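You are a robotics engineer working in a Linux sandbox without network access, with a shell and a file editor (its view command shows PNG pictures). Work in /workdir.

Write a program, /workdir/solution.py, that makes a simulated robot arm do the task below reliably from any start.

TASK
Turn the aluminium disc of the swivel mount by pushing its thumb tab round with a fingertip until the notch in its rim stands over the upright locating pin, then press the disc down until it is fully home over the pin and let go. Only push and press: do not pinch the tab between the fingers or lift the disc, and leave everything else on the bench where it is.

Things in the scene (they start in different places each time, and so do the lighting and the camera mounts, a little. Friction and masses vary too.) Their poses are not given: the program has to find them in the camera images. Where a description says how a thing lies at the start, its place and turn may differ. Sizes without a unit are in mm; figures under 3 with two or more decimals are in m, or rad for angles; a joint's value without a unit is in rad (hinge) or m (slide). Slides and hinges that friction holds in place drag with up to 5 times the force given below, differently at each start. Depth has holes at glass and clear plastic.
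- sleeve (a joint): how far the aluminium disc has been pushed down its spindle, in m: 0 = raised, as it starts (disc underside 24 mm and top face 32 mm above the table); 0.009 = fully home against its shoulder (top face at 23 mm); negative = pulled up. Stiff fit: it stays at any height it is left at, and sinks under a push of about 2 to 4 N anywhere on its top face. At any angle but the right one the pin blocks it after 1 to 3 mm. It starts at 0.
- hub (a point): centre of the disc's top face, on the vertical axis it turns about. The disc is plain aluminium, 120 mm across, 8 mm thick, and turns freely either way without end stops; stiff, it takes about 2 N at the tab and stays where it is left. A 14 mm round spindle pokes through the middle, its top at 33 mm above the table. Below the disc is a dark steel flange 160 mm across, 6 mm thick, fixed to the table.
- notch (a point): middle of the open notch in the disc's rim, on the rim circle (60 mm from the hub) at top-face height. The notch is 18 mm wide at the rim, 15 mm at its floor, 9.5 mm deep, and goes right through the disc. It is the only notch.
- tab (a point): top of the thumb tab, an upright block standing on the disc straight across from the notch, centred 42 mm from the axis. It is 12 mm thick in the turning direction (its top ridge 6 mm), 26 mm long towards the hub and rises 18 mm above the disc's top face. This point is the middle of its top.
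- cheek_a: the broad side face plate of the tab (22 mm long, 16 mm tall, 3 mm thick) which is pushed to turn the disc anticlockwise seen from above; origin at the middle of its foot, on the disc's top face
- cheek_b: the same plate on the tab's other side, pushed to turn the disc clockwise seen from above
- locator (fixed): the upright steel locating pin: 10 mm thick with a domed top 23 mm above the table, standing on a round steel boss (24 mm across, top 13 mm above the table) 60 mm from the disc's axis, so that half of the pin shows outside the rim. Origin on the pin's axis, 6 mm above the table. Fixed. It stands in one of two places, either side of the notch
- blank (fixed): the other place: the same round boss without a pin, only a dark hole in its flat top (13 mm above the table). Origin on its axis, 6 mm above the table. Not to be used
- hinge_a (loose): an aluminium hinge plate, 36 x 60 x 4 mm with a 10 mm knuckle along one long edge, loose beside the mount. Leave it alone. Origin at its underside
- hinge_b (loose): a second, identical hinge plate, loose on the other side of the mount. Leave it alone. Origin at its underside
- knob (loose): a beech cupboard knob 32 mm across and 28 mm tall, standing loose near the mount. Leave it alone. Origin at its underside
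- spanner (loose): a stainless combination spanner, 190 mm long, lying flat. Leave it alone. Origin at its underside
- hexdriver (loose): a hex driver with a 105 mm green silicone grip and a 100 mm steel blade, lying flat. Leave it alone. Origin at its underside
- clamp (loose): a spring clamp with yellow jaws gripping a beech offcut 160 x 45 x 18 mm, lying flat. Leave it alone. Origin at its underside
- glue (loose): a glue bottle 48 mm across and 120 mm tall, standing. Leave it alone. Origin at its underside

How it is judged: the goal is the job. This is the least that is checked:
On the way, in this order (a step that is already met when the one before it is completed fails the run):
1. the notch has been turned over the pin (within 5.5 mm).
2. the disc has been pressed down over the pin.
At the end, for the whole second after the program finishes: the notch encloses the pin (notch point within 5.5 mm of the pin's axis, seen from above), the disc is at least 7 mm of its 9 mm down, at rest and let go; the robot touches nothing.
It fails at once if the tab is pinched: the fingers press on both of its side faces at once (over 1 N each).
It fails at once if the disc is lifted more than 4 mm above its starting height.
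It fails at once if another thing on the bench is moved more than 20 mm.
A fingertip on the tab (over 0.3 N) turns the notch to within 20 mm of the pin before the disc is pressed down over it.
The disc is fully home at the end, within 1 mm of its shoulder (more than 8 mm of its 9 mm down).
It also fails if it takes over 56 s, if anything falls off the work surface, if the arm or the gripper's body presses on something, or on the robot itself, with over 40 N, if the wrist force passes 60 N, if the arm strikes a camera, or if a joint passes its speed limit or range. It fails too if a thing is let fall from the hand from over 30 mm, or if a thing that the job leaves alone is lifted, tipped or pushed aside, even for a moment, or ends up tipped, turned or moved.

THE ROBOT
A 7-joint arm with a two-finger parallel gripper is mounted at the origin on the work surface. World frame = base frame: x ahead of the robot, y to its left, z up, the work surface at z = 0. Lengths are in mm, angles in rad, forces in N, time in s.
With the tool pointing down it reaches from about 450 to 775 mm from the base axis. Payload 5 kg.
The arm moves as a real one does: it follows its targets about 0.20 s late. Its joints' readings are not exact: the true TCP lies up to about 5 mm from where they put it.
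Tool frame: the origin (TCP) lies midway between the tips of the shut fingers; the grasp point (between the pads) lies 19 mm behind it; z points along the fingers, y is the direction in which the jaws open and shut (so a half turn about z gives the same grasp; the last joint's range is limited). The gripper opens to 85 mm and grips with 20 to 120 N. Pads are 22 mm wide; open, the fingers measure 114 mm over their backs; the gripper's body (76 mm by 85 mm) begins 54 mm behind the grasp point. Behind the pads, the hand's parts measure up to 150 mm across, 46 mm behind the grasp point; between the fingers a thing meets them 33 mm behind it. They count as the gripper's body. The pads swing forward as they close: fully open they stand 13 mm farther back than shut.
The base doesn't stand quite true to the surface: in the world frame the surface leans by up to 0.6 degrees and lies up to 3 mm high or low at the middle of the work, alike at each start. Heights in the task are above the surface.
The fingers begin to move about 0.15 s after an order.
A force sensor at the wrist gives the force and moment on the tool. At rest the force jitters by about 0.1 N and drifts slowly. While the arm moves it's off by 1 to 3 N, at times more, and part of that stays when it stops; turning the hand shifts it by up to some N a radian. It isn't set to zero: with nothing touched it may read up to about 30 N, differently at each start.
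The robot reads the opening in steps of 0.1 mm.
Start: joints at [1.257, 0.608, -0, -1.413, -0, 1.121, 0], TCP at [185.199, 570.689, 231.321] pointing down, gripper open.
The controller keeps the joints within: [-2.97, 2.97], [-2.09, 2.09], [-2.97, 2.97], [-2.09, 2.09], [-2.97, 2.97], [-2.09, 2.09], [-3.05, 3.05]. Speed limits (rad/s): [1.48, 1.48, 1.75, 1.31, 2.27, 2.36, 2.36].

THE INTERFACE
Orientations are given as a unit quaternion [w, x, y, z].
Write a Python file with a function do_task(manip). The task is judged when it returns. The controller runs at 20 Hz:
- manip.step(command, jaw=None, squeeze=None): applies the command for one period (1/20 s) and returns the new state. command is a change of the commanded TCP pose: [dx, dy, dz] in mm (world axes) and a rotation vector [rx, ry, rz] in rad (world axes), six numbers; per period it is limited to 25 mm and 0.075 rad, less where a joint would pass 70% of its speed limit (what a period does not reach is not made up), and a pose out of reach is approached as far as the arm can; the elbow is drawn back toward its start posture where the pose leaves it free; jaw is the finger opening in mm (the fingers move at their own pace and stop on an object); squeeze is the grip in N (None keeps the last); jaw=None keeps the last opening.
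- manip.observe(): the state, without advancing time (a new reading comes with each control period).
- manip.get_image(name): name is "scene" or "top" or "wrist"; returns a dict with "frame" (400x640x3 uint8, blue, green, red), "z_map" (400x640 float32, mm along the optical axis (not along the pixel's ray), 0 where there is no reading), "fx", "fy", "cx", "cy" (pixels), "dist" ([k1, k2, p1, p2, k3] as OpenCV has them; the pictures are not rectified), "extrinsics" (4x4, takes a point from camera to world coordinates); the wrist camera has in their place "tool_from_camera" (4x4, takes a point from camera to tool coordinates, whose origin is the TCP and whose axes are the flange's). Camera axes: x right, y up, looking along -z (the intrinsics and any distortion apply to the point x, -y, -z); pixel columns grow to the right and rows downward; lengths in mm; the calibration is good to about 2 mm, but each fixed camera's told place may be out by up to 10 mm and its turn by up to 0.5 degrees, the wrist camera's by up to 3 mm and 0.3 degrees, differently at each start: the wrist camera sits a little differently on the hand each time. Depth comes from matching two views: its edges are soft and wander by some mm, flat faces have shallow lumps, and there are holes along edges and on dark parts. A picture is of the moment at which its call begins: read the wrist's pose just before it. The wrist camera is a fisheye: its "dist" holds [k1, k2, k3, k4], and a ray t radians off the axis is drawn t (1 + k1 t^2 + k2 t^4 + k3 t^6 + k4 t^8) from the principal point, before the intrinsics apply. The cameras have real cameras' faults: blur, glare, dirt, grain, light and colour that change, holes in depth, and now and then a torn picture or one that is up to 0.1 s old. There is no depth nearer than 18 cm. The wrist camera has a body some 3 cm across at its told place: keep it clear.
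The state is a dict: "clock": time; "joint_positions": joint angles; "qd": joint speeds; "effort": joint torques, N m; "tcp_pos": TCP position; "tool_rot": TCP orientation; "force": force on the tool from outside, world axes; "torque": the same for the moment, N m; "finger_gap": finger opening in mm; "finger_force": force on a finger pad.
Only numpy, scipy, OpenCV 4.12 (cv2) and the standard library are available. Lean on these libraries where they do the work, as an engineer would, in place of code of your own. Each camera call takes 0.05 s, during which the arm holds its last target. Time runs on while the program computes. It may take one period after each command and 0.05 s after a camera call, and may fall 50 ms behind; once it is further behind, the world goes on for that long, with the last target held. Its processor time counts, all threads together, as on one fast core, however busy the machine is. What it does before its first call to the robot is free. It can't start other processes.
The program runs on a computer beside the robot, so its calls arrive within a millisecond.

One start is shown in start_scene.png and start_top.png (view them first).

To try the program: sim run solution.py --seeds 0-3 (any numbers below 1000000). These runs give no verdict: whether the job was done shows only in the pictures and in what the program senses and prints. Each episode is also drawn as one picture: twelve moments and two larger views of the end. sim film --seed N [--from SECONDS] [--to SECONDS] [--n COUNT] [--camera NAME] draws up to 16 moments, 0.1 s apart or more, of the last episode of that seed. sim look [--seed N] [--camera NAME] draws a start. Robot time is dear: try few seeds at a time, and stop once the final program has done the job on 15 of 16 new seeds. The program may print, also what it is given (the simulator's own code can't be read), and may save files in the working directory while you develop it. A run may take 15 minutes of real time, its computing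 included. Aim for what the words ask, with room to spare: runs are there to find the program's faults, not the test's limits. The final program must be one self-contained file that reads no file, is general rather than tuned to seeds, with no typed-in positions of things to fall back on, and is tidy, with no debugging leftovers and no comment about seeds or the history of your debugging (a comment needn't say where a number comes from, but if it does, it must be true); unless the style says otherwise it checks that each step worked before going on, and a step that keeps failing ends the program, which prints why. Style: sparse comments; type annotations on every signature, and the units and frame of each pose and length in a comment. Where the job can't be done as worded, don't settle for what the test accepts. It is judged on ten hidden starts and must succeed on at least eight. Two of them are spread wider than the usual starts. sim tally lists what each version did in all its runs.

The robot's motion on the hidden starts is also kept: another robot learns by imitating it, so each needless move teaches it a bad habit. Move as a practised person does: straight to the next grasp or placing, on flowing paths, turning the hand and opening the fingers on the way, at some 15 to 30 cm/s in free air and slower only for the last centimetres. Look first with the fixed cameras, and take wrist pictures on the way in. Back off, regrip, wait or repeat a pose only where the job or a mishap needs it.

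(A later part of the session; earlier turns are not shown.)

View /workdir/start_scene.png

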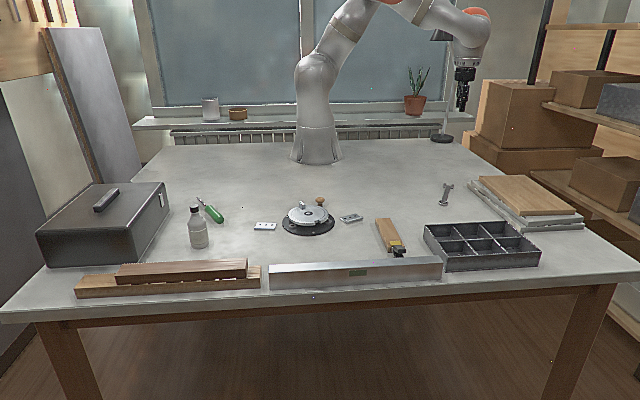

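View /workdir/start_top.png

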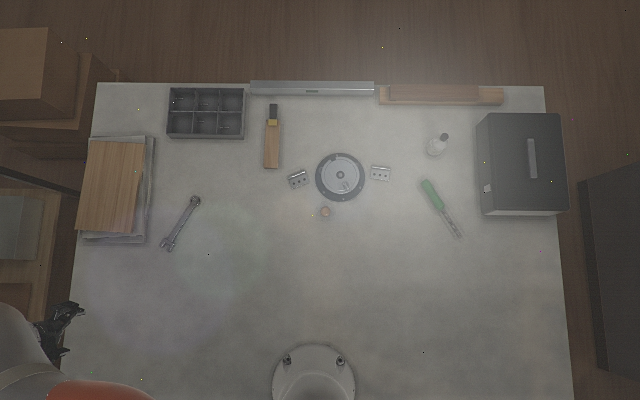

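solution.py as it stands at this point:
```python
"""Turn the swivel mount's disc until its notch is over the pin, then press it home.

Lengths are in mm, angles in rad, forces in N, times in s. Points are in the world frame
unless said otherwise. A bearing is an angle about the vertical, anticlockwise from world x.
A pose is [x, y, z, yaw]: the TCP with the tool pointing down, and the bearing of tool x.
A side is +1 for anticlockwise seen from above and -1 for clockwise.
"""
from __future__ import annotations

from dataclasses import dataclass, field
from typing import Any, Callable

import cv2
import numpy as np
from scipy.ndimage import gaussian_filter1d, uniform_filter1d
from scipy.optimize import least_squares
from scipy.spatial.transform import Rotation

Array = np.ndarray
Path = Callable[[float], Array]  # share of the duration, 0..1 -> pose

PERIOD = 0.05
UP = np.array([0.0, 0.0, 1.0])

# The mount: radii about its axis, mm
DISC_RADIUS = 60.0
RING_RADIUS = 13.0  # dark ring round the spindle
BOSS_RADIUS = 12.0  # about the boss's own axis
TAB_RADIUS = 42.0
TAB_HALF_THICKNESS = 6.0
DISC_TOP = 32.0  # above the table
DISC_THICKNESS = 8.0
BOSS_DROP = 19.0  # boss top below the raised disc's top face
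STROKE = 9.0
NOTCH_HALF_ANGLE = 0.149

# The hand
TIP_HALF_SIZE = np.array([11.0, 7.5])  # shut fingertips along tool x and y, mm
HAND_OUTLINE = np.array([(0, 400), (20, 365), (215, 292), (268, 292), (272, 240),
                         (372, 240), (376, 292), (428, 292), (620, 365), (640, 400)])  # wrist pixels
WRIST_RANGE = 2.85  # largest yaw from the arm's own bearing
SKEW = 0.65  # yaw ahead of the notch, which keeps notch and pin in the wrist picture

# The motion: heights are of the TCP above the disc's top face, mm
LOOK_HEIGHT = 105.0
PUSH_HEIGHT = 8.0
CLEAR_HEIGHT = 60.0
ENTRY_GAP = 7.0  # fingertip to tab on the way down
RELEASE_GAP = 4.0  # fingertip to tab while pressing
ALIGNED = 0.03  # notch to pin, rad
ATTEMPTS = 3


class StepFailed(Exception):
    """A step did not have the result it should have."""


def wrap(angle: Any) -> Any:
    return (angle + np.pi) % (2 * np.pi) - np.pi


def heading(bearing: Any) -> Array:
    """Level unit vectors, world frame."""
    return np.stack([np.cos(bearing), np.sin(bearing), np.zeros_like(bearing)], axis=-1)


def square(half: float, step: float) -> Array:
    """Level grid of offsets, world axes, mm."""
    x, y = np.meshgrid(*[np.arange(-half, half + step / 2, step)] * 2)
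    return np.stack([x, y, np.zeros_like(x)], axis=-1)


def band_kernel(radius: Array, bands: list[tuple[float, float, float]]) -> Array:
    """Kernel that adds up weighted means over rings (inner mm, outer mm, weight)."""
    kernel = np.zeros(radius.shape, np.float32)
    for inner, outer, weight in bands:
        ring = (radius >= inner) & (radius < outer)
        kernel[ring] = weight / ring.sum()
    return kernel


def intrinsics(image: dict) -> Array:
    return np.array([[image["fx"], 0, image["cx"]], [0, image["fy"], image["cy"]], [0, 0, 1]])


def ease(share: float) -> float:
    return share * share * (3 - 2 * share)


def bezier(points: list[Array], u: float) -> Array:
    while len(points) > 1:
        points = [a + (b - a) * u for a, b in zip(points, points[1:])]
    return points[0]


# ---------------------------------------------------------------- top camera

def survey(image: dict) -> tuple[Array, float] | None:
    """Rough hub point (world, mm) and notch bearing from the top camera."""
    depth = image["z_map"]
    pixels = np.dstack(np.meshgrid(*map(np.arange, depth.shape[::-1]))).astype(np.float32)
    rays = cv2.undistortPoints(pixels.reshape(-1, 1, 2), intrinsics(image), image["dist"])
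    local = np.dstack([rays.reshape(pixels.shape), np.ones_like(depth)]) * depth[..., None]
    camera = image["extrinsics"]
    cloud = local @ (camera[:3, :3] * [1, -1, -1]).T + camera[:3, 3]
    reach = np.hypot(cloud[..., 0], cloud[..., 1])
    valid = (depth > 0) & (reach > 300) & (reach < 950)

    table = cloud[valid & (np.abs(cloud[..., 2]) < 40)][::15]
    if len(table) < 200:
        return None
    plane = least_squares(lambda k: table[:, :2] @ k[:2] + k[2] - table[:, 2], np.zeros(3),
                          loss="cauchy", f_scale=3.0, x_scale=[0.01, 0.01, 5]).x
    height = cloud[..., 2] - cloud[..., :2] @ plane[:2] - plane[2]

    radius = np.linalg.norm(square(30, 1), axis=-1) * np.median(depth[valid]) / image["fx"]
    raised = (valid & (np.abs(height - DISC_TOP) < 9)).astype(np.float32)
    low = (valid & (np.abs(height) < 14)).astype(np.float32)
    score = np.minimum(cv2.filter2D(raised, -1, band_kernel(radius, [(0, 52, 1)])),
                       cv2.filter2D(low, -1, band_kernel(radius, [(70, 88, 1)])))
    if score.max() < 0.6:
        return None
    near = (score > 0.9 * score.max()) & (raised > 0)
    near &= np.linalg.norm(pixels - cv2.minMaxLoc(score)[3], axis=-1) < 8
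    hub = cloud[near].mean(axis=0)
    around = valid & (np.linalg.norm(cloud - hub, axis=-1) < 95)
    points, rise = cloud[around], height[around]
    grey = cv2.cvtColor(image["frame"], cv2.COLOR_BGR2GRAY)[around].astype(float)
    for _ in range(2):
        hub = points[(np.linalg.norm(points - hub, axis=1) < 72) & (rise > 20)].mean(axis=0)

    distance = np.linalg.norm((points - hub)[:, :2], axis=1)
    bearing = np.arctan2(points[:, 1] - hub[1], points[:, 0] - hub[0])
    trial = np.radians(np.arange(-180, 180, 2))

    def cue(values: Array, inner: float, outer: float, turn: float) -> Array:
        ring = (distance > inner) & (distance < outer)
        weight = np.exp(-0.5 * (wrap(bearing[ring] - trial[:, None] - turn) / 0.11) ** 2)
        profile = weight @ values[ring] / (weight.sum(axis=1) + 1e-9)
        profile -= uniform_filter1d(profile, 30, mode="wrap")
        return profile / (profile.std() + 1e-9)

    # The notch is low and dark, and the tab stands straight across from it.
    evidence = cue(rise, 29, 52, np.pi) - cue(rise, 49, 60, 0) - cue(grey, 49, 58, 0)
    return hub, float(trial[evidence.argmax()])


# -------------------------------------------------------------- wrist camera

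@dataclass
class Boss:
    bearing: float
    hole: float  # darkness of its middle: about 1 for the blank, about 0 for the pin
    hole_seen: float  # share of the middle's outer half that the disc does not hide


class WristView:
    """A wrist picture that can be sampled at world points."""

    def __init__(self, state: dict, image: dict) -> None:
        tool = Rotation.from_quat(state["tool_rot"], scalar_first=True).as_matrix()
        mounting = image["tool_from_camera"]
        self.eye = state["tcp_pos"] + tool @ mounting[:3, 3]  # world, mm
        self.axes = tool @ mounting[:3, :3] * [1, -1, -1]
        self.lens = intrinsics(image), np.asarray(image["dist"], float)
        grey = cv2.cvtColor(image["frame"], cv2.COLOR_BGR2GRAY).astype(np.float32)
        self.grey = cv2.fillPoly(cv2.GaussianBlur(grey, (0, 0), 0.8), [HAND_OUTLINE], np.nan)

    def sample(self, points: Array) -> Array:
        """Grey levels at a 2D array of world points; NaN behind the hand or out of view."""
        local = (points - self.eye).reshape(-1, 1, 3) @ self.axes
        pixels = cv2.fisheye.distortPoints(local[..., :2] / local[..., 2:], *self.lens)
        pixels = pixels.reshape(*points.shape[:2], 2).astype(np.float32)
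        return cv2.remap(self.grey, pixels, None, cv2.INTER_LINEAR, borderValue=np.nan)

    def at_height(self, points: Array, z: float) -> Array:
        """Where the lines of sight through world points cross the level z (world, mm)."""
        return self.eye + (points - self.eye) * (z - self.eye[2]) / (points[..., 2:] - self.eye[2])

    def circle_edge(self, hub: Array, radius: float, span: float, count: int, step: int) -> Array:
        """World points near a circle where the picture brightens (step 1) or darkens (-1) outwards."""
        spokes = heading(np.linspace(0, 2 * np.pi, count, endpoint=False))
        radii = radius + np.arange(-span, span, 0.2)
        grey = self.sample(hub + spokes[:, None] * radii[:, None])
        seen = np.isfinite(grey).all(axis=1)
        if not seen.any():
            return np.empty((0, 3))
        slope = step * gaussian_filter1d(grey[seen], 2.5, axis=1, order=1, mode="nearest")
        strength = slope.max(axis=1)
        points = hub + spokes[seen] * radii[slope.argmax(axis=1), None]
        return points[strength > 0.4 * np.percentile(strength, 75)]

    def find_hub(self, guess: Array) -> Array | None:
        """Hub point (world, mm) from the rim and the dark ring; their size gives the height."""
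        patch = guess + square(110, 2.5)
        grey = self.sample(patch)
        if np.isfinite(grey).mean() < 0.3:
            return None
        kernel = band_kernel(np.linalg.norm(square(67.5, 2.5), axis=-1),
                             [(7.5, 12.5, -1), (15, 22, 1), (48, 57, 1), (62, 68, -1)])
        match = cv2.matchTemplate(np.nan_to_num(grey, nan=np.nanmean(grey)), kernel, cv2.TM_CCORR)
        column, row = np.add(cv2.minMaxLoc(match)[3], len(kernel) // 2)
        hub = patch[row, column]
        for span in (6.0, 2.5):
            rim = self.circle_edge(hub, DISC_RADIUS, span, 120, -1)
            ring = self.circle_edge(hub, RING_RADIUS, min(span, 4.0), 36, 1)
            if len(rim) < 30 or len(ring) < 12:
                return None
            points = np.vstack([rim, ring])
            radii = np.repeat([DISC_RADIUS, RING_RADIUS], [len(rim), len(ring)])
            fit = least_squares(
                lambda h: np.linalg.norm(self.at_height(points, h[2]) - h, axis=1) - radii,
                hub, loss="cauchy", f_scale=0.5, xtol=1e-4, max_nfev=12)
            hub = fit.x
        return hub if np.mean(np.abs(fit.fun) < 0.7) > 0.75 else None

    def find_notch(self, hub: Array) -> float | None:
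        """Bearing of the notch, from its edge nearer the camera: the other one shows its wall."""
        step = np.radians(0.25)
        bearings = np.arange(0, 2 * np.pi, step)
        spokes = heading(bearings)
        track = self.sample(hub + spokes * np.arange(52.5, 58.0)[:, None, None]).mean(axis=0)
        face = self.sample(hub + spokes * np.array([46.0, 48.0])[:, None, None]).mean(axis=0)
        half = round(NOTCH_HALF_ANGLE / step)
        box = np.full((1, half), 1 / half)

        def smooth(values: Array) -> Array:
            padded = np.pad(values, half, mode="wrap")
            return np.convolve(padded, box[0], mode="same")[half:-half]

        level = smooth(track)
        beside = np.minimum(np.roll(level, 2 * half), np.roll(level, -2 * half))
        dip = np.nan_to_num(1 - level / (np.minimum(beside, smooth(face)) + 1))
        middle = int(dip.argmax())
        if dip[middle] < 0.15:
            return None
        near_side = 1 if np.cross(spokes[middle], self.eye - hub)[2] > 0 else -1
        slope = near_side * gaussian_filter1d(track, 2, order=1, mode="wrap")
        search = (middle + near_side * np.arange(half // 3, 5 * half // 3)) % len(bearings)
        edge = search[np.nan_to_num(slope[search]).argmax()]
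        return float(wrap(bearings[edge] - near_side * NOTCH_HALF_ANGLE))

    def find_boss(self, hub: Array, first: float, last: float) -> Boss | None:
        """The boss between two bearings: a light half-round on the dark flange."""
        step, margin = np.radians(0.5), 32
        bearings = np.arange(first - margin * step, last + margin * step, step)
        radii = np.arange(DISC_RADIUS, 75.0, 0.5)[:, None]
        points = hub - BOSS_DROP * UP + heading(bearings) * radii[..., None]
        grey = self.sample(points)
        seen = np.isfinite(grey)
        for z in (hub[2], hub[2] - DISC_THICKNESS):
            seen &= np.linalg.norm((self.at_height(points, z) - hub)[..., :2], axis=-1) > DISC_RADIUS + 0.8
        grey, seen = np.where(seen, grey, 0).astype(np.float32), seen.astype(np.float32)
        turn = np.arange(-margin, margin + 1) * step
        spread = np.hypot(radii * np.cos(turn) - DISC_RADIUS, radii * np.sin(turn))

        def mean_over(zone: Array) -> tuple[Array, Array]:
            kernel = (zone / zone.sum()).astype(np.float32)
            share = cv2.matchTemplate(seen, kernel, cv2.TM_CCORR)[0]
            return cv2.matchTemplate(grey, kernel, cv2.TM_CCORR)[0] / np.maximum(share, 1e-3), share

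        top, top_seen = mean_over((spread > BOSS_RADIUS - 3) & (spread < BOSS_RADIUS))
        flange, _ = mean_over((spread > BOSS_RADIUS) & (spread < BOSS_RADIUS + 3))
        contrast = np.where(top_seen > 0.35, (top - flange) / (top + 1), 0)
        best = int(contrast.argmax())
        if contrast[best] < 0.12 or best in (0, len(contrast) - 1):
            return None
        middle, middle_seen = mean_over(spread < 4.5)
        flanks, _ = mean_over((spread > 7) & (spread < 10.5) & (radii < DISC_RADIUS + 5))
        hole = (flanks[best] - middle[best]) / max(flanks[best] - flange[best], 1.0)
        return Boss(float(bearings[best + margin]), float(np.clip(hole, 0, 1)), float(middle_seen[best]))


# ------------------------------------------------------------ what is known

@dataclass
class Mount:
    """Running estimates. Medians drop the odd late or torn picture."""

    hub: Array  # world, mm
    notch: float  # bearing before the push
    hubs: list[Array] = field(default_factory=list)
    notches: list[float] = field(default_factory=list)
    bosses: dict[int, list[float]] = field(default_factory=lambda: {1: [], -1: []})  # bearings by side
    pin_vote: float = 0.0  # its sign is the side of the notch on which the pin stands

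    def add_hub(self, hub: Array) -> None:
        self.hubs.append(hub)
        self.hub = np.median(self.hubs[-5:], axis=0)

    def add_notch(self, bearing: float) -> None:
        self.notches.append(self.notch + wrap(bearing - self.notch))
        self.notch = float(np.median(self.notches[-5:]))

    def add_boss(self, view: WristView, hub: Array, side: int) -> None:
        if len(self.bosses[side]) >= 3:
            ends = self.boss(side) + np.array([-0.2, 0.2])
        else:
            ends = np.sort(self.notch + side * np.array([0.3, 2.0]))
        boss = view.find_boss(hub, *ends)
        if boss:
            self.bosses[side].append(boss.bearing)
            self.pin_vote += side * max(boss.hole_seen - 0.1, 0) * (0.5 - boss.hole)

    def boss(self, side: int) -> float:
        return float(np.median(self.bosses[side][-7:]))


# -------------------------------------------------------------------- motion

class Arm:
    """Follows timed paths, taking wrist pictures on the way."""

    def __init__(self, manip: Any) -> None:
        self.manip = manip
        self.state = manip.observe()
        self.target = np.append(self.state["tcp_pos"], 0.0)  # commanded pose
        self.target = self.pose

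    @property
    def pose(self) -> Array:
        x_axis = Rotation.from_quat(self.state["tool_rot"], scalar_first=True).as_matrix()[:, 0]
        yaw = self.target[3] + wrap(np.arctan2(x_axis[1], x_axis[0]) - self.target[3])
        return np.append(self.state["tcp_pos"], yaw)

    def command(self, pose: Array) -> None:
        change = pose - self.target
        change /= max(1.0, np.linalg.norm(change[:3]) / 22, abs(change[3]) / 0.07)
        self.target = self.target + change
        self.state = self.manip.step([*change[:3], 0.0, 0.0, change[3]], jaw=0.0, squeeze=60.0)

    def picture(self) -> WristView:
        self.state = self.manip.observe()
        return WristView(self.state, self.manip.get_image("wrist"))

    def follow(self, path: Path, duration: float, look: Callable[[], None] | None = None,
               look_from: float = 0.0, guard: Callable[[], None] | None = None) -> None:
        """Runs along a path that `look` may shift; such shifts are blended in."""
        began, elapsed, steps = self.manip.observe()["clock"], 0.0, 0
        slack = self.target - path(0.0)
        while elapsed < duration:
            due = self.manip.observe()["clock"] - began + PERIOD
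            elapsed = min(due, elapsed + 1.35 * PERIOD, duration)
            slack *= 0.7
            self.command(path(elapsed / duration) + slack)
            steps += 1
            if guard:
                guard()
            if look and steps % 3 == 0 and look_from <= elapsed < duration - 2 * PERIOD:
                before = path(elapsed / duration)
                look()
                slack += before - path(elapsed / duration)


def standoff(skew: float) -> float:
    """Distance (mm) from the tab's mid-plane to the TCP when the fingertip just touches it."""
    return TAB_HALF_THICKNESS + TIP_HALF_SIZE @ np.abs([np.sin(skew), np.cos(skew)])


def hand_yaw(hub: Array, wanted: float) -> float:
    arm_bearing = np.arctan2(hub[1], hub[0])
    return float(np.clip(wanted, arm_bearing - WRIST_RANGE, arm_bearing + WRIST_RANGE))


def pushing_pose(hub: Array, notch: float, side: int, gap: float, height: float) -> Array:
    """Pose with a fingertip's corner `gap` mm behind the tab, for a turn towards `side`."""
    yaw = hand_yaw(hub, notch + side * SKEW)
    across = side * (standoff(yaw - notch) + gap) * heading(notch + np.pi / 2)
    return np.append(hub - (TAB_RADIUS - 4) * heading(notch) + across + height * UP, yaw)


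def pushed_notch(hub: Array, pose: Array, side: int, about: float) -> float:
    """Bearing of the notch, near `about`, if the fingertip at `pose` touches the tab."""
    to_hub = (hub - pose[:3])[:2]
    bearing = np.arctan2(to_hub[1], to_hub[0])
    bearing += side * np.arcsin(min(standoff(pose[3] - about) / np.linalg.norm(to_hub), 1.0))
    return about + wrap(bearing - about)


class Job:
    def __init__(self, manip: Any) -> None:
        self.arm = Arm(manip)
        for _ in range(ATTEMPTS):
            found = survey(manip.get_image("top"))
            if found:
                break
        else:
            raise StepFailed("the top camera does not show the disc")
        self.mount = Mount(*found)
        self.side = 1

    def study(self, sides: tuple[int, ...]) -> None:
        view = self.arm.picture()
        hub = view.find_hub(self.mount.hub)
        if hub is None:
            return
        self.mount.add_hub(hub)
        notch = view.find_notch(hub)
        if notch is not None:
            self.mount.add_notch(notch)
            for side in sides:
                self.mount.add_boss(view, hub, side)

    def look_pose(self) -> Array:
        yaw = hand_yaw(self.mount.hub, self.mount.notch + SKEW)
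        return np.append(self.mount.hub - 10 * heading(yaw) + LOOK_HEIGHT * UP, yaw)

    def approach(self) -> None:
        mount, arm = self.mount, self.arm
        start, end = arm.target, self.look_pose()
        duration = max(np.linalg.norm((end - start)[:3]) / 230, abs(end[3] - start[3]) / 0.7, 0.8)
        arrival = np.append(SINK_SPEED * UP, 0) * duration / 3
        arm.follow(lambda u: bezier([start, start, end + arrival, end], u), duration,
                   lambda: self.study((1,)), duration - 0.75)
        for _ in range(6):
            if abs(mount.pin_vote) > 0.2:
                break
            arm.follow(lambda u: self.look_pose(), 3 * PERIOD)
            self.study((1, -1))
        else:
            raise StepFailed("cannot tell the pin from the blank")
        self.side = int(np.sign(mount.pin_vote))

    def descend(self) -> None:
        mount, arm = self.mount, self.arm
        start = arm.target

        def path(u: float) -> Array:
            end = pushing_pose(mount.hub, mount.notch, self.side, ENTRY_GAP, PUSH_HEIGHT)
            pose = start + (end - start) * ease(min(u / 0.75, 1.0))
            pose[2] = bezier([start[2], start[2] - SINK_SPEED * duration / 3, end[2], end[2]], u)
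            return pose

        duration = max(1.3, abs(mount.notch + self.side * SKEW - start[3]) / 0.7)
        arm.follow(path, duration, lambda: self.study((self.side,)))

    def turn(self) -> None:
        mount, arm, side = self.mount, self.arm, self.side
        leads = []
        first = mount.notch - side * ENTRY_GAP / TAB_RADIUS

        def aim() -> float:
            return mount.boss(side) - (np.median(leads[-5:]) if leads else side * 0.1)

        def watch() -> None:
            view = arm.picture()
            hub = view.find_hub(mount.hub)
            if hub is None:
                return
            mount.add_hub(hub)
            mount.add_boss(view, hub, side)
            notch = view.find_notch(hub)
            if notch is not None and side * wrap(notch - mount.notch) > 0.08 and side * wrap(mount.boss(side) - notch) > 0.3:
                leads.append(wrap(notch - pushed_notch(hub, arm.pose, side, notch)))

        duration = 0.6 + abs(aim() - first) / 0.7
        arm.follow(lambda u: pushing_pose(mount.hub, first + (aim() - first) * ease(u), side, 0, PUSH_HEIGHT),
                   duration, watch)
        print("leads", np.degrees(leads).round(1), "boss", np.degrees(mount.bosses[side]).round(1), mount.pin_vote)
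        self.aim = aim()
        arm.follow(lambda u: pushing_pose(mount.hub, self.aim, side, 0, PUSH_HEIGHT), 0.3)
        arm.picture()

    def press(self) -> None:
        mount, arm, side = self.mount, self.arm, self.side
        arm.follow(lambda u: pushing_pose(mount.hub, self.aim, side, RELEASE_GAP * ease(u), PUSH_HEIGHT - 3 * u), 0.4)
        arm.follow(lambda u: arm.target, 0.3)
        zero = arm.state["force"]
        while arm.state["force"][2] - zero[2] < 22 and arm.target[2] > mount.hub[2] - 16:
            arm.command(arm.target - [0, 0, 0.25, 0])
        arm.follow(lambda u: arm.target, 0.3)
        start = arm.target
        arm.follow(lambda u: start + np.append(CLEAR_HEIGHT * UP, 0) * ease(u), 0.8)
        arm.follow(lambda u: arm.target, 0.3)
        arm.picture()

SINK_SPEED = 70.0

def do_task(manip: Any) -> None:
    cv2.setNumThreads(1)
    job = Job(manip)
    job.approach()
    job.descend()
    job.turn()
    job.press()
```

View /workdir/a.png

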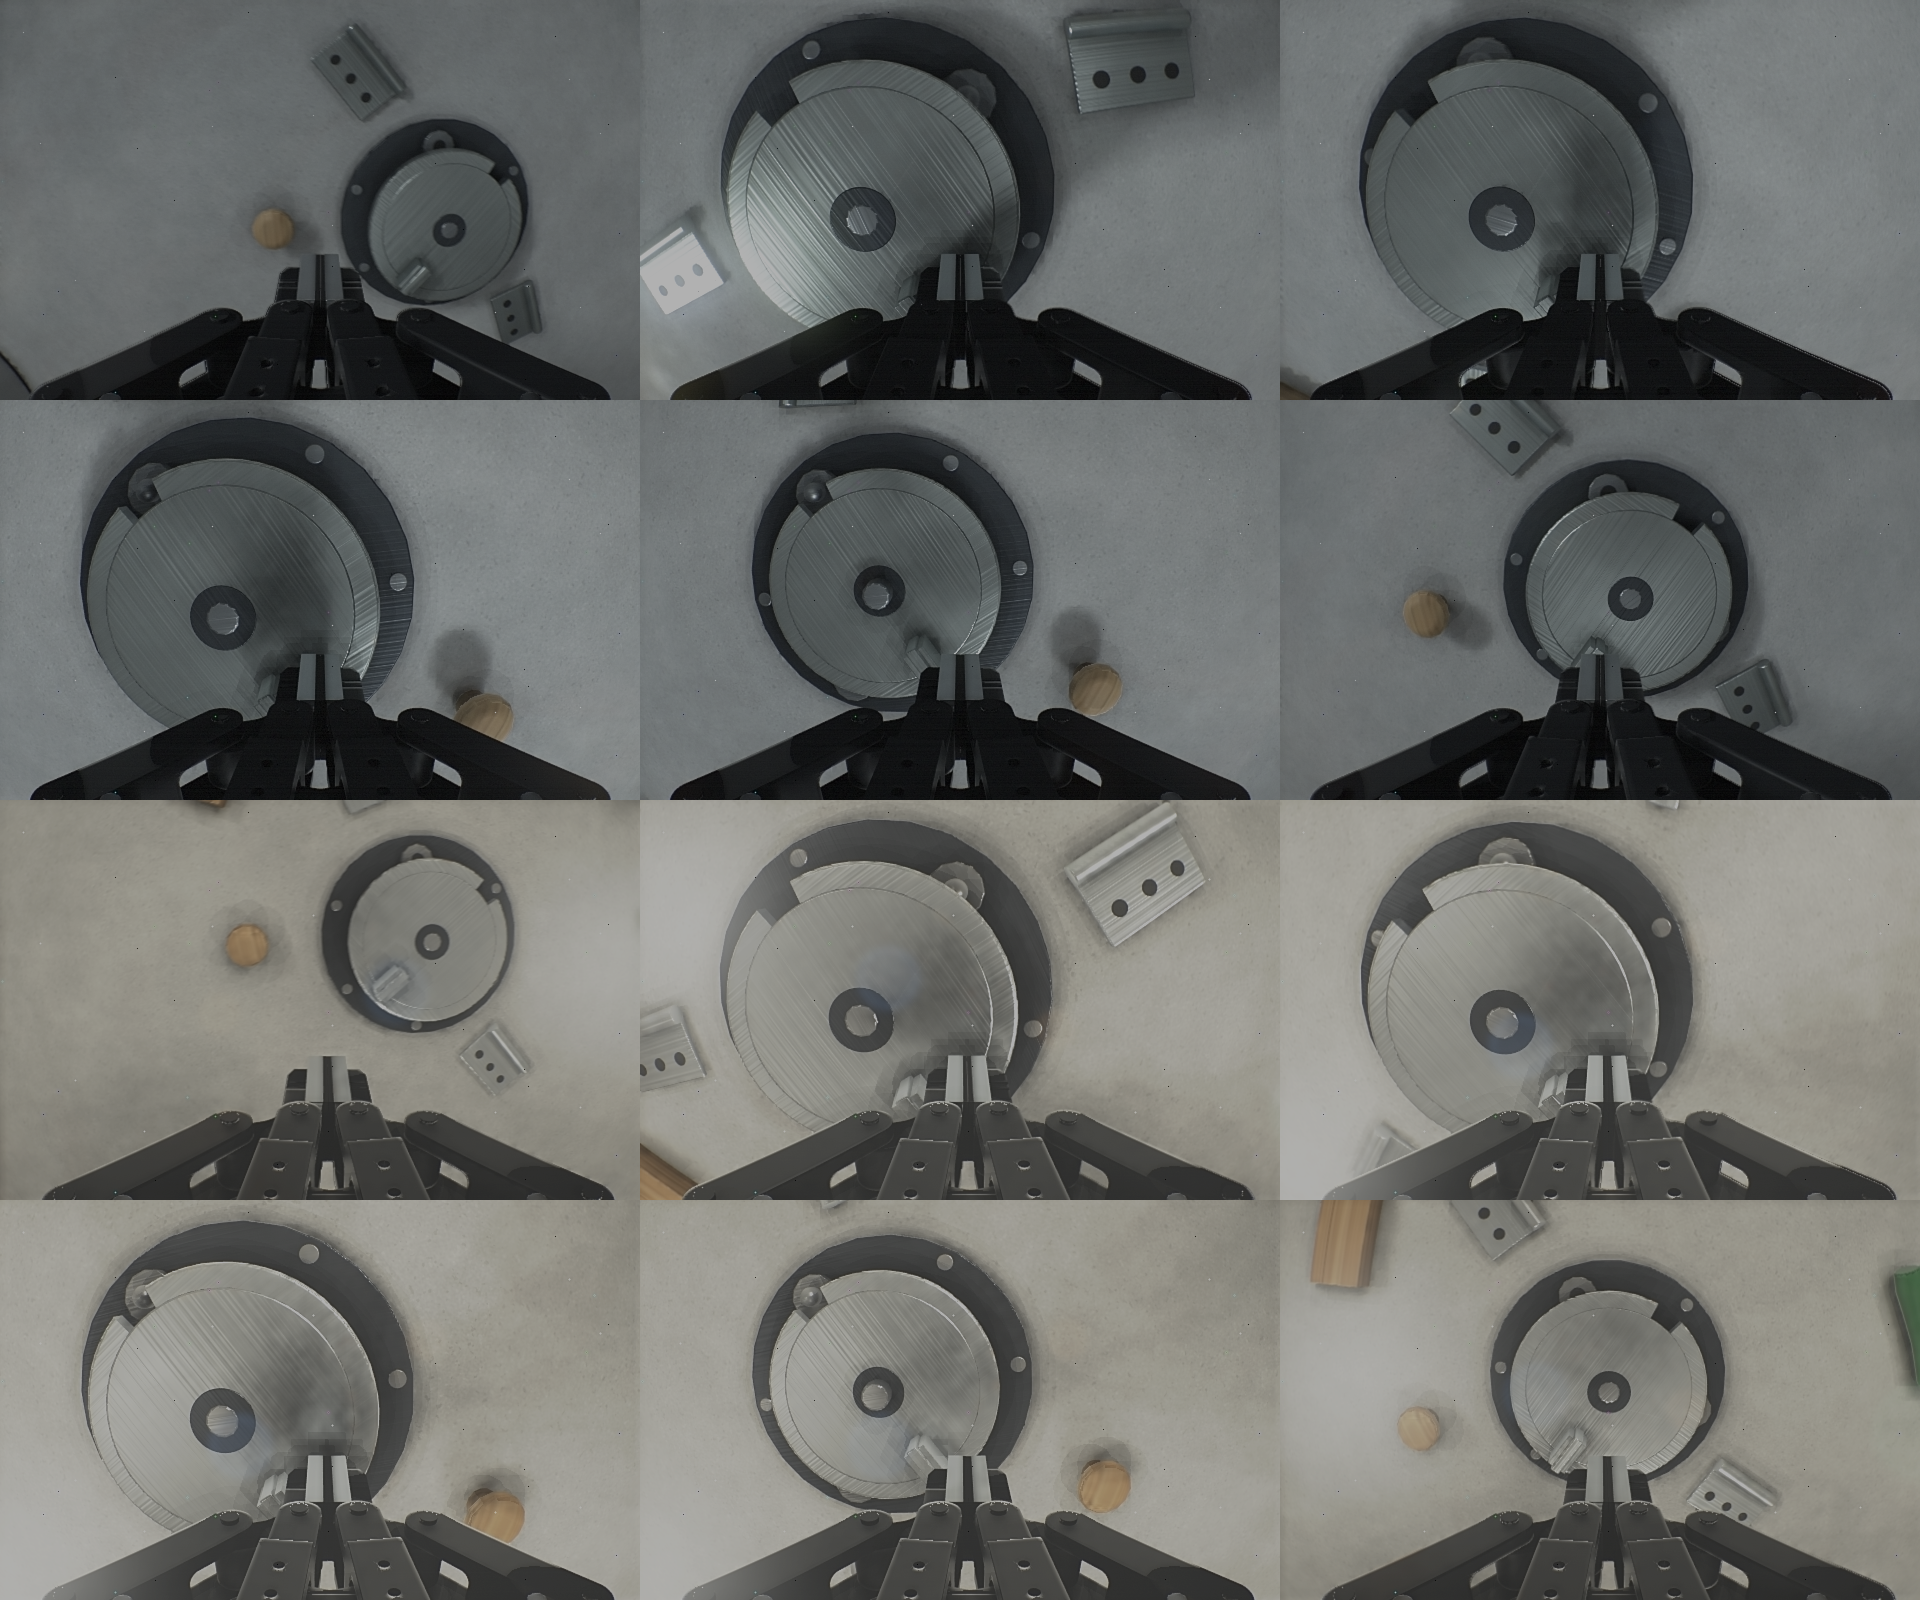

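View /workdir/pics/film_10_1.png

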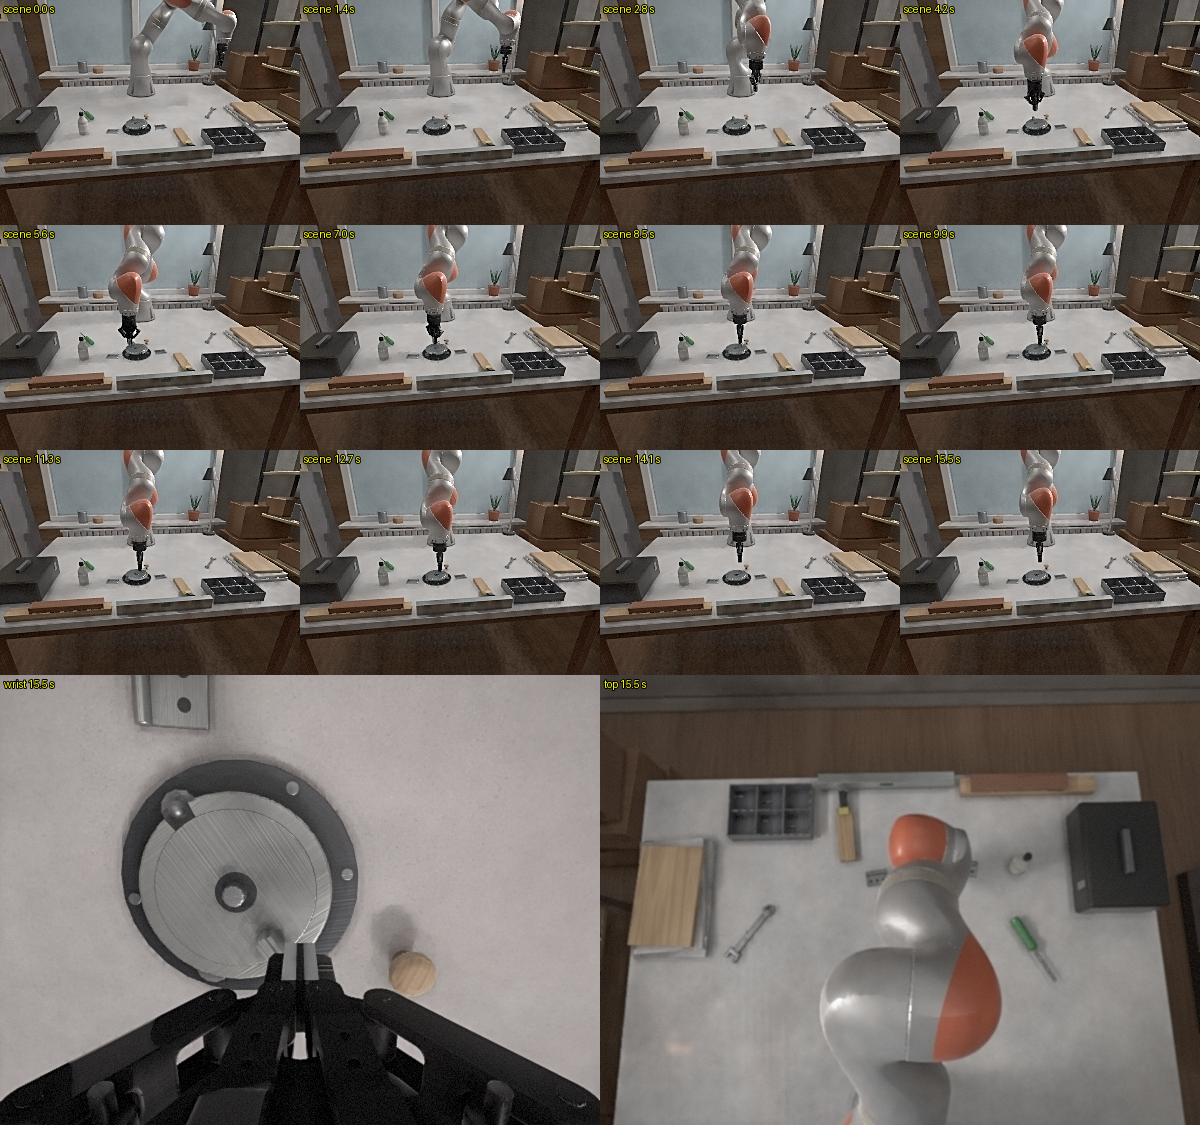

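```bash
cd /workdir; python3 - <<'E'
s=open('part_vision.py').read()
def rep(a,b):
    global s
    assert a in s,a
    s=s.replace(a,b)
rep('''# The motion: heights are of the TCP above the disc's top face, mm
LOOK_HEIGHT = 105.0
PUSH_HEIGHT = 8.0
CLEAR_HEIGHT = 60.0
ENTRY_GAP = 7.0  # fingertip to tab on the way down
RELEASE_GAP = 4.0  # fingertip to tab while pressing
ALIGNED = 0.03  # notch to pin, rad
ATTEMPTS = 3
''','''# The motion: heights are of the TCP above the disc's top face, mm
LOOK_HEIGHT = 110.0
PUSH_HEIGHT = 8.0
LIFT = 45.0  # up from the disc, mm
LOOK_RANGE = 190.0  # level distance from the hub at which wrist pictures begin, mm
ENTRY_GAP = 8.0  # fingertip to tab on the way down, mm
RELEASE_GAP = 4.0  # fingertip to tab while pressing, mm
TRAVEL_SPEED = 200.0  # mean, mm/s
TURN_SPEED = 0.75  # mean, rad/s
PRESS_SPEED = 10.0  # mm/s
ALIGNED = 0.03  # notch to pin, rad
MAX_DRAG = 26.0  # more than the disc's fit ever resists, N
ATTEMPTS = 3
''')
rep('''SKEW = 0.65''','''STIFFNESS = 12.0  # of the fingertips pressing down, N/mm
SKEW = 0.65''')
rep('''def bezier(points: list[Array], u: float) -> Array:
    while len(points) > 1:
        points = [a + (b - a) * u for a, b in zip(points, points[1:])]
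    return points[0]
''','''def bezier(points: list, share: float) -> Array:
    return BPoly(np.array(points, float)[:, None], [0, 1])(share)
''')
rep('from scipy.ndimage','from scipy.interpolate import BPoly\nfrom scipy.ndimage')
rep('''def find_boss(self, hub: Array, first: float, last: float) -> Boss | None:
        """The boss between two bearings: a light half-round on the dark flange."""''','''def find_boss(self, hub: Array, level: float, first: float, last: float) -> Boss | None:
        """The light half-round on the dark flange between two bearings, its top at z = level (mm)."""''')
rep("points = hub - BOSS_DROP * UP + heading(bearings)","points = np.append(hub[:2], level) + heading(bearings)")
rep('''        box = np.full((1, half), 1 / half)

        def smooth(values: Array) -> Array:
            padded = np.pad(values, half, mode="wrap")
            return np.convolve(padded, box[0], mode="same")[half:-half]

        level = smooth(track)
        beside = np.minimum(np.roll(level, 2 * half), np.roll(level, -2 * half))
        dip = np.nan_to_num(1 - level / (np.minimum(beside, smooth(face)) + 1))
''','''        level, inside = convolve1d([track, face], np.full(half, 1 / half), mode="wrap")
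        beside = np.minimum(np.roll(level, 2 * half), np.roll(level, -2 * half))
        dip = np.nan_to_num(1 - level / (np.minimum(beside, inside) + 1))
''')
rep("import gaussian_filter1d","import convolve1d, gaussian_filter1d")
rep('''            seen &= np.linalg.norm((self.at_height(points, z) - hub)[..., :2], axis=-1) > DISC_RADIUS + 0.8
''','''            crossing = self.at_height(points, z) - hub
            seen &= np.hypot(crossing[..., 0], crossing[..., 1]) > DISC_RADIUS + 0.8
''')
open('part_vision.py','w').write(s)
E
cat > part_motion.py <<'E'


# ------------------------------------------------------------- what is known

@dataclass
class Mount:
    """Running estimates. Medians drop the odd late or torn picture."""

    hub: Array  # world, mm
    notch: float  # bearing before the push
    raised_z: float | None = None  # top face before any pressing (world, mm), once it is settled
    hubs: list[Array] = field(default_factory=list)
    notches: list[float] = field(default_factory=list)
    bosses: dict[int, list[float]] = field(default_factory=lambda: {1: [], -1: []})  # bearings by side
    pin_vote: float = 0.0  # its sign is the side of the notch on which the pin stood at first

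    @property
    def pin_side(self) -> int:
        return 1 if self.pin_vote > 0 else -1

    def boss(self, side: int) -> float:
        return float(np.median(self.bosses[side][-7:]))

    def pin_is_known(self) -> bool:
        return abs(self.pin_vote) > 0.3 and len(self.notches) >= 2

    def push_side(self) -> int:
        if not self.bosses[self.pin_side]:
            return self.pin_side
        return 1 if self.boss(self.pin_side) > self.notch else -1

    def add_hub(self, hub: Array, with_height: bool) -> None:
        self.hubs.append(hub)
        z = np.median(self.hubs[-5:], axis=0)[2] if with_height else self.hub[2]
        self.hub = np.append(np.median(self.hubs[-3:], axis=0)[:2], z)

    def add_notch(self, bearing: float) -> None:
        self.notches.append(self.notch + wrap(bearing - self.notch))
        self.notch = float(np.median(self.notches[-5:]))

    def add_boss(self, view: WristView, hub: Array, side: int) -> None:
        if len(self.bosses[side]) >= 3:
            ends = self.boss(side) + np.array([-0.2, 0.2])
        else:
            ends = np.sort(self.notch + side * np.array([0.3, 2.0]))
        top = hub[2] if self.raised_z is None else self.raised_z
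        boss = view.find_boss(hub, top - BOSS_DROP, *ends)
        if boss:
            self.bosses[side].append(boss.bearing)
            self.pin_vote += side * max(boss.hole_seen - 0.1, 0) * (0.55 - boss.hole)


# -------------------------------------------------------------------- motion

class Arm:
    """Follows timed paths with the fingers shut, taking wrist pictures on the way."""

    def __init__(self, manip: Any) -> None:
        self.manip = manip
        self.state = manip.observe()
        self.target = np.zeros(4)  # commanded pose
        self.target = self.pose()
        self.velocity = np.zeros(4)  # of the commanded pose where the last path ended, per s

    def pose(self) -> Array:
        x_axis = Rotation.from_quat(self.state["tool_rot"], scalar_first=True).as_matrix()[:, 0]
        yaw = self.target[3] + wrap(np.arctan2(x_axis[1], x_axis[0]) - self.target[3])
        return np.append(self.state["tcp_pos"], yaw)

    def command(self, pose: Array) -> None:
        change = pose - self.target
        change /= max(1.0, np.linalg.norm(change[:3]) / 20, abs(change[3]) / 0.07)
        self.target = self.target + change
        self.state = self.manip.step([*change[:3], 0.0, 0.0, change[3]], jaw=0.0, squeeze=60.0)

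    def picture(self) -> WristView:
        self.state = self.manip.observe()
        return WristView(self.state, self.manip.get_image("wrist"))

    def follow(self, path: Path, duration: float, look: Callable[[], object] | None = None,
               until: Callable[[], bool] | None = None, max_force: float = np.inf) -> None:
        """Runs along a path that `look` may shift; such shifts are blended in."""
        began, untouched = self.manip.observe()["clock"], self.state["force"]
        slack = self.target - path(0.0)
        share, steps = 0.0, 0
        while share < 1 and not (until and until()):
            # Time spent on a picture is made up over the next few periods.
            due = self.manip.observe()["clock"] - began + PERIOD
            share = min(due / duration, share + 1.35 * PERIOD / duration, 1.0)
            slack *= 0.7
            planned = path(share)
            self.command(planned + slack)
            if np.linalg.norm(self.state["force"] - untouched) > max_force:
                raise StepFailed("the hand met unexpected resistance")
            steps += 1
            if look and steps % 3 == 0 and share < 1:
                look()
                slack += planned - path(share)
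        self.velocity = (path(share) - path(share - 0.001)) / (0.001 * duration)

    def move(self, end: Array, duration: float) -> None:
        start = self.target
        self.follow(lambda share: start + (end - start) * ease(share), duration)


def standoff(skew: float) -> float:
    """Distance (mm) from the tab's mid-plane to the TCP when the fingertip just touches it."""
    return TAB_HALF_THICKNESS + TIP_HALF_SIZE @ np.abs([np.sin(skew), np.cos(skew)])


def hand_yaw(hub: Array, wanted: float) -> float:
    """The nearest yaw that the last joint allows over the hub (world, mm)."""
    arm_bearing = np.arctan2(hub[1], hub[0])
    return float(np.clip(wanted, arm_bearing - WRIST_RANGE, arm_bearing + WRIST_RANGE))


def pushing_pose(hub: Array, notch: float, side: int, gap: float = 0.0) -> Array:
    """Pose with a fingertip's corner `gap` mm behind the tab's middle, to turn towards `side`."""
    yaw = hand_yaw(hub, notch + side * SKEW)
    across = side * (standoff(yaw - notch) + gap) * heading(notch + np.pi / 2)
    return np.append(hub - PUSH_RADIUS * heading(notch) + across + PUSH_HEIGHT * UP, yaw)


def pushed_notch(hub: Array, pose: Array, side: int, about: float) -> float:
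    """Bearing of the notch, near `about`, if the fingertip at `pose` touches the tab."""
    to_hub = (hub - pose[:3])[:2]
    bearing = np.arctan2(to_hub[1], to_hub[0])
    bearing += side * np.arcsin(min(standoff(pose[3] - about) / np.linalg.norm(to_hub), 1.0))
    return about + wrap(bearing - about)


# ------------------------------------------------------------------- the job

class Job:
    def __init__(self, manip: Any) -> None:
        self.arm = Arm(manip)
        for _ in range(ATTEMPTS):
            found = survey(manip.get_image("top"))
            if found:
                break
        else:
            raise StepFailed("the top camera does not show the disc")
        self.mount = Mount(*found)
        self.side = 1  # of the push
        self.aim = self.mount.notch  # notch bearing that the hand is placed for

    def study(self, boss_sides: tuple[int, ...]) -> None:
        """Updates the estimates from a wrist picture of the untouched disc."""
        mount = self.mount
        if np.linalg.norm((self.arm.pose()[:3] - mount.hub)[:2]) > LOOK_RANGE:
            return
        view = self.arm.picture()
        hub = view.find_hub(mount.hub)
        notch = None if hub is None else view.find_notch(hub)
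        if notch is not None:
            mount.add_hub(hub, with_height=True)
            mount.add_notch(notch)
            for side in boss_sides:
                mount.add_boss(view, hub, side)

    def approach(self) -> None:
        """Heads for a point above the disc, only until the pin has been told from the blank."""
        arm, mount = self.arm, self.mount
        for side, skew in ((1, 0.3), (-1, SKEW), (1, SKEW)):
            yaw = hand_yaw(mount.hub, mount.notch + side * skew)
            start, end = arm.target, np.append(mount.hub - 5 * heading(yaw) + LOOK_HEIGHT * UP, yaw)
            duration = max(np.linalg.norm((end - start)[:3]) / TRAVEL_SPEED,
                           abs(yaw - start[3]) / TURN_SPEED, 1.0)
            arm.follow(lambda share: start + (end - start) * ease(share), duration,
                       lambda: self.study((side,)), mount.pin_is_known)
            if mount.pin_is_known():
                return
        raise StepFailed("the wrist camera cannot tell the pin from the blank")

    def descend(self) -> None:
        """Curves on down to put the fingertip behind the tab."""
        arm, mount = self.arm, self.mount
        pin_side = mount.pin_side
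        self.side = mount.push_side()

        def entry() -> Array:
            self.aim = mount.notch
            return pushing_pose(mount.hub, self.aim, self.side, ENTRY_GAP)

        start = arm.target
        duration = max(1.4, abs(entry()[3] - start[3]) / TURN_SPEED)
        onward = start + arm.velocity * duration / 4

        def path(share: float) -> Array:
            end = entry()
            above = np.append(end[:3] + 70 * UP, end[3] + (onward[3] - end[3]) / 3)
            return bezier([start, onward, above, end + [0, 0, 4, 0], end], share)

        arm.follow(path, duration, lambda: self.study((pin_side,)), max_force=12.0)
        if mount.raised_z is None:
            mount.raised_z = mount.hub[2]
        if len(mount.bosses[pin_side]) < 2 or mount.pin_side != pin_side or mount.push_side() != self.side:
            raise StepFailed("the pin is not where it seemed to be")

    def turn(self) -> None:
        """Pushes the tab round; the hand turns with it, so the notch stays put in the picture."""
        arm, mount, side, pin_side = self.arm, self.mount, self.side, self.mount.pin_side
        first = mount.notch - side * ENTRY_GAP / TAB_RADIUS
        leads: list[float] = []  # seen notch bearing less the one that the hand's pose implies

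        def watch() -> float | None:
            """Takes a picture and returns the notch's bearing, if it can be told."""
            view = arm.picture()
            hub = view.find_hub(mount.hub)
            notch = None
            if hub is not None:
                mount.add_hub(hub, with_height=False)
                mount.add_boss(view, hub, pin_side)
                notch = view.find_notch(hub)
            pose = arm.pose()
            if notch is not None and side * wrap(notch - mount.notch) > 0.06:
                leads.append(wrap(notch - pushed_notch(hub, pose, side, notch)))
            if len(leads) >= 3:
                return pushed_notch(mount.hub, pose, side, self.aim) + np.median(leads[-3:])
            return notch

        def path(share: float) -> Array:
            lead = np.clip(np.median(leads[-5:]), -0.15, 0.15) if leads else side * 0.1
            progress = bezier([0, 0.2, 1, 1], min(share * duration / (duration - 0.2), 1.0))
            self.aim = first + (mount.boss(pin_side) - lead - first) * progress
            return pushing_pose(mount.hub, self.aim, side)

        duration = 0.6 + abs(mount.boss(pin_side) - first) / TURN_SPEED
        arm.follow(path, duration, watch, max_force=25.0)
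        for _ in range(5):
            notch = watch()
            if notch is None:
                continue
            short = side * wrap(mount.boss(pin_side) - notch)
            if mount.pin_side != pin_side:
                raise StepFailed("the pin is on the other boss")
            if abs(short) < ALIGNED:
                print(f"notch {abs(short) * DISC_RADIUS:.1f} mm from the pin")
                return
            if not 0 < short < 0.3:
                raise StepFailed(f"the notch stopped {abs(short) * DISC_RADIUS:.0f} mm from the pin")
            self.aim += side * short
            arm.move(pushing_pose(mount.hub, self.aim, side), 0.3)
            arm.move(arm.target, 0.2)
        raise StepFailed("the notch was not seen to settle over the pin")

    def clear_of_tab(self) -> Array:
        """The commanded pose, drawn back from the tab."""
        return self.arm.target + np.append(self.side * RELEASE_GAP * heading(self.aim + np.pi / 2), 0)

    def press(self) -> None:
        """Presses beside the tab until the force climbs above the sliding drag, then lifts off."""
        arm, mount = self.arm, self.mount
        start, end = arm.target, self.clear_of_tab()
        arm.follow(lambda share: start + (end - start) * ease(share) - [0, 0, 4 * share ** 2, 0], 0.3)
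        untouched = self.free_force[2]
        drag = depth = 0.0
        while depth < STROKE + 6 and arm.target[2] > mount.raised_z - 3 * STROKE:
            arm.command(arm.target - [0, 0, PRESS_SPEED * PERIOD, 0])
            force = arm.state["force"][2] - untouched
            depth = mount.raised_z - arm.pose()[2] - force / STIFFNESS
            if depth < STROKE / 2:
                drag = force
            if force > drag + 6 or drag > MAX_DRAG:
                break
        start = arm.target
        arm.follow(lambda share: start + [0, 0, LIFT * bezier([0, 0.15, 1, 1], share), 0], 0.55)
        arm.move(arm.target, 0.2)

    def confirm_home(self) -> None:
        sunk = None
        for _ in range(ATTEMPTS):
            hub = self.arm.picture().find_hub(self.mount.hub - STROKE / 2 * UP)
            if hub is not None:
                sunk = self.mount.raised_z - hub[2]
                if sunk > STROKE - 1.5:
                    print(f"disc home, seen {sunk:.1f} mm down")
                    return
        raise StepFailed("the disc cannot be seen" if sunk is None else f"the disc is only {sunk:.1f} mm down")

    def withdraw(self) -> None:
        """Gets clear of the tab, sideways first so as not to drag the disc up."""
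        arm, mount = self.arm, self.mount
        if arm.pose()[2] < mount.hub[2] + 25:
            arm.move(self.clear_of_tab(), 0.25)
            arm.move(arm.target + [0, 0, LIFT, 0], 0.5)
        mount.hubs.clear()
        mount.notches.clear()
        mount.notch = self.aim

    def run(self) -> None:
        for _ in range(ATTEMPTS):
            try:
                self.approach()
                self.descend()
                self.free_force = self.arm.state["force"]
                self.turn()
                self.press()
                self.confirm_home()
                return
            except StepFailed as failure:
                print(f"attempt failed: {failure}")
                self.withdraw()
        raise StepFailed(f"no success in {ATTEMPTS} attempts")


def do_task(manip: Any) -> None:
    cv2.setNumThreads(1)
    try:
        Job(manip).run()
    except StepFailed as failure:
        print(f"giving up: {failure}")
E
python3 - <<'E'
s=open('part_vision.py').read()
s=s.replace("PUSH_HEIGHT = 8.0\n","PUSH_HEIGHT = 8.0\nPUSH_RADIUS = 38.0  # TCP from the hub along the tab, which puts the pushing corner at its middle, mm\n")
open('part_vision.py','w').write(s)
s=open('part_motion.py').read()
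s=s.replace("""                self.free_force = self.arm.state["force"]
                self.turn()
                self.press()""","""                untouched = self.arm.state["force"][2]
                self.turn()
                self.press(untouched)""").replace("""        untouched = self.free_force[2]
""","").replace('''def press(self) -> None:
        """Presses beside the tab until the force climbs above the sliding drag, then lifts off."""''','''def press(self, untouched: float) -> None:
        """Presses beside the tab until the force climbs above the sliding drag, then lifts off.

        `untouched` is the upward force (N) that the sensor reads in free air.
        """''')
open('part_motion.py','w').write(s)
E
cat part_vision.py part_motion.py > solution.py; cat solution.py part_log.py > dev.py; sim run dev.py --seeds 3-6;sim run dev.py --seeds 0
```

```text
seed 3: ran (12.17 s, 0.07 s of it while the program computed)
  peaks (forces smoothed over 0.04 s; joint_speed as a share of its limit): {'wrist_N': 20.29, 'joint_speed': 0.4}
  printed:
    notch 0.2 mm from the pin
    disc home, seen 9.0 mm down
    tag 222480
seed 4: stopped at 19.10 s: the program stopped with an error, or used up its computing time (19.1 s)
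  peaks (forces smoothed over 0.04 s; joint_speed as a share of its limit): {'wrist_N': 1.54, 'joint_speed': 0.43}
  printed:
    Traceback (most recent call last):
      File "/workdir/dev.py", line 602, in do_task
        print('tag',tag); pickle.dump((w.L,w.I),open('data/r_%s.pkl'%tag,'wb'))
                          ~~~~~~~~~~~^^^^^^^^^^^^^^^^^^^^^^^^^^^^^^^^^^^^^^^^^^
    OSError: [Errno 27] File too large
    attempt failed: the notch stopped 73 mm from the pin
    attempt failed: the notch stopped 73 mm from the pin
    attempt failed: the notch stopped 73 mm from the pin
    giving up: no success in 3 attempts
    tag 564153
seed 5: ran (10.45 s)
  peaks (forces smoothed over 0.04 s; joint_speed as a share of its limit): {'wrist_N': 24.61, 'joint_speed': 0.34}
  printed:
    notch 0.9 mm from the pin
    disc home, seen 8.9 mm down
    tag 98158
seed 6: stopped at 14.95 s: the program stopped with an error, or used up its computing time (14.95 s, 0.05 s of it while the program computed)
  peaks (forces smoothed over 0.04 s; joint_speed as a share of its limit): {'wrist_N': 21.59, 'joint_speed': 0.4}
  printed:
    Traceback (most recent call last):
      File "/workdir/dev.py", line 602, in do_task
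        print('tag',tag); pickle.dump((w.L,w.I),open('data/r_%s.pkl'%tag,'wb'))
                          ~~~~~~~~~~~^^^^^^^^^^^^^^^^^^^^^^^^^^^^^^^^^^^^^^^^^^
    OSError: [Errno 27] File too large
    attempt failed: the notch stopped 7 mm from the pin
    notch 0.1 mm from the pin
    disc home, seen 9.3 mm down
    tag 233893
seed 3 drawn, picture: /workdir/pics/film_14_3.png
seed 4 drawn, picture: /workdir/pics/film_14_4.png
seed 5 drawn, picture: /workdir/pics/film_14_5.png
seed 6 drawn, picture: /workdir/pics/film_14_6.png
4 run
seed 0: ran (10.5 s)
  peaks (forces smoothed over 0.04 s; joint_speed as a share of its limit): {'wrist_N': 20.6, 'joint_speed': 0.34}
  printed:
    notch 0.5 mm from the pin
    disc home, seen 9.4 mm down
    tag 250477
seed 0 drawn, picture: /workdir/pics/film_15_0.png
1 run
```

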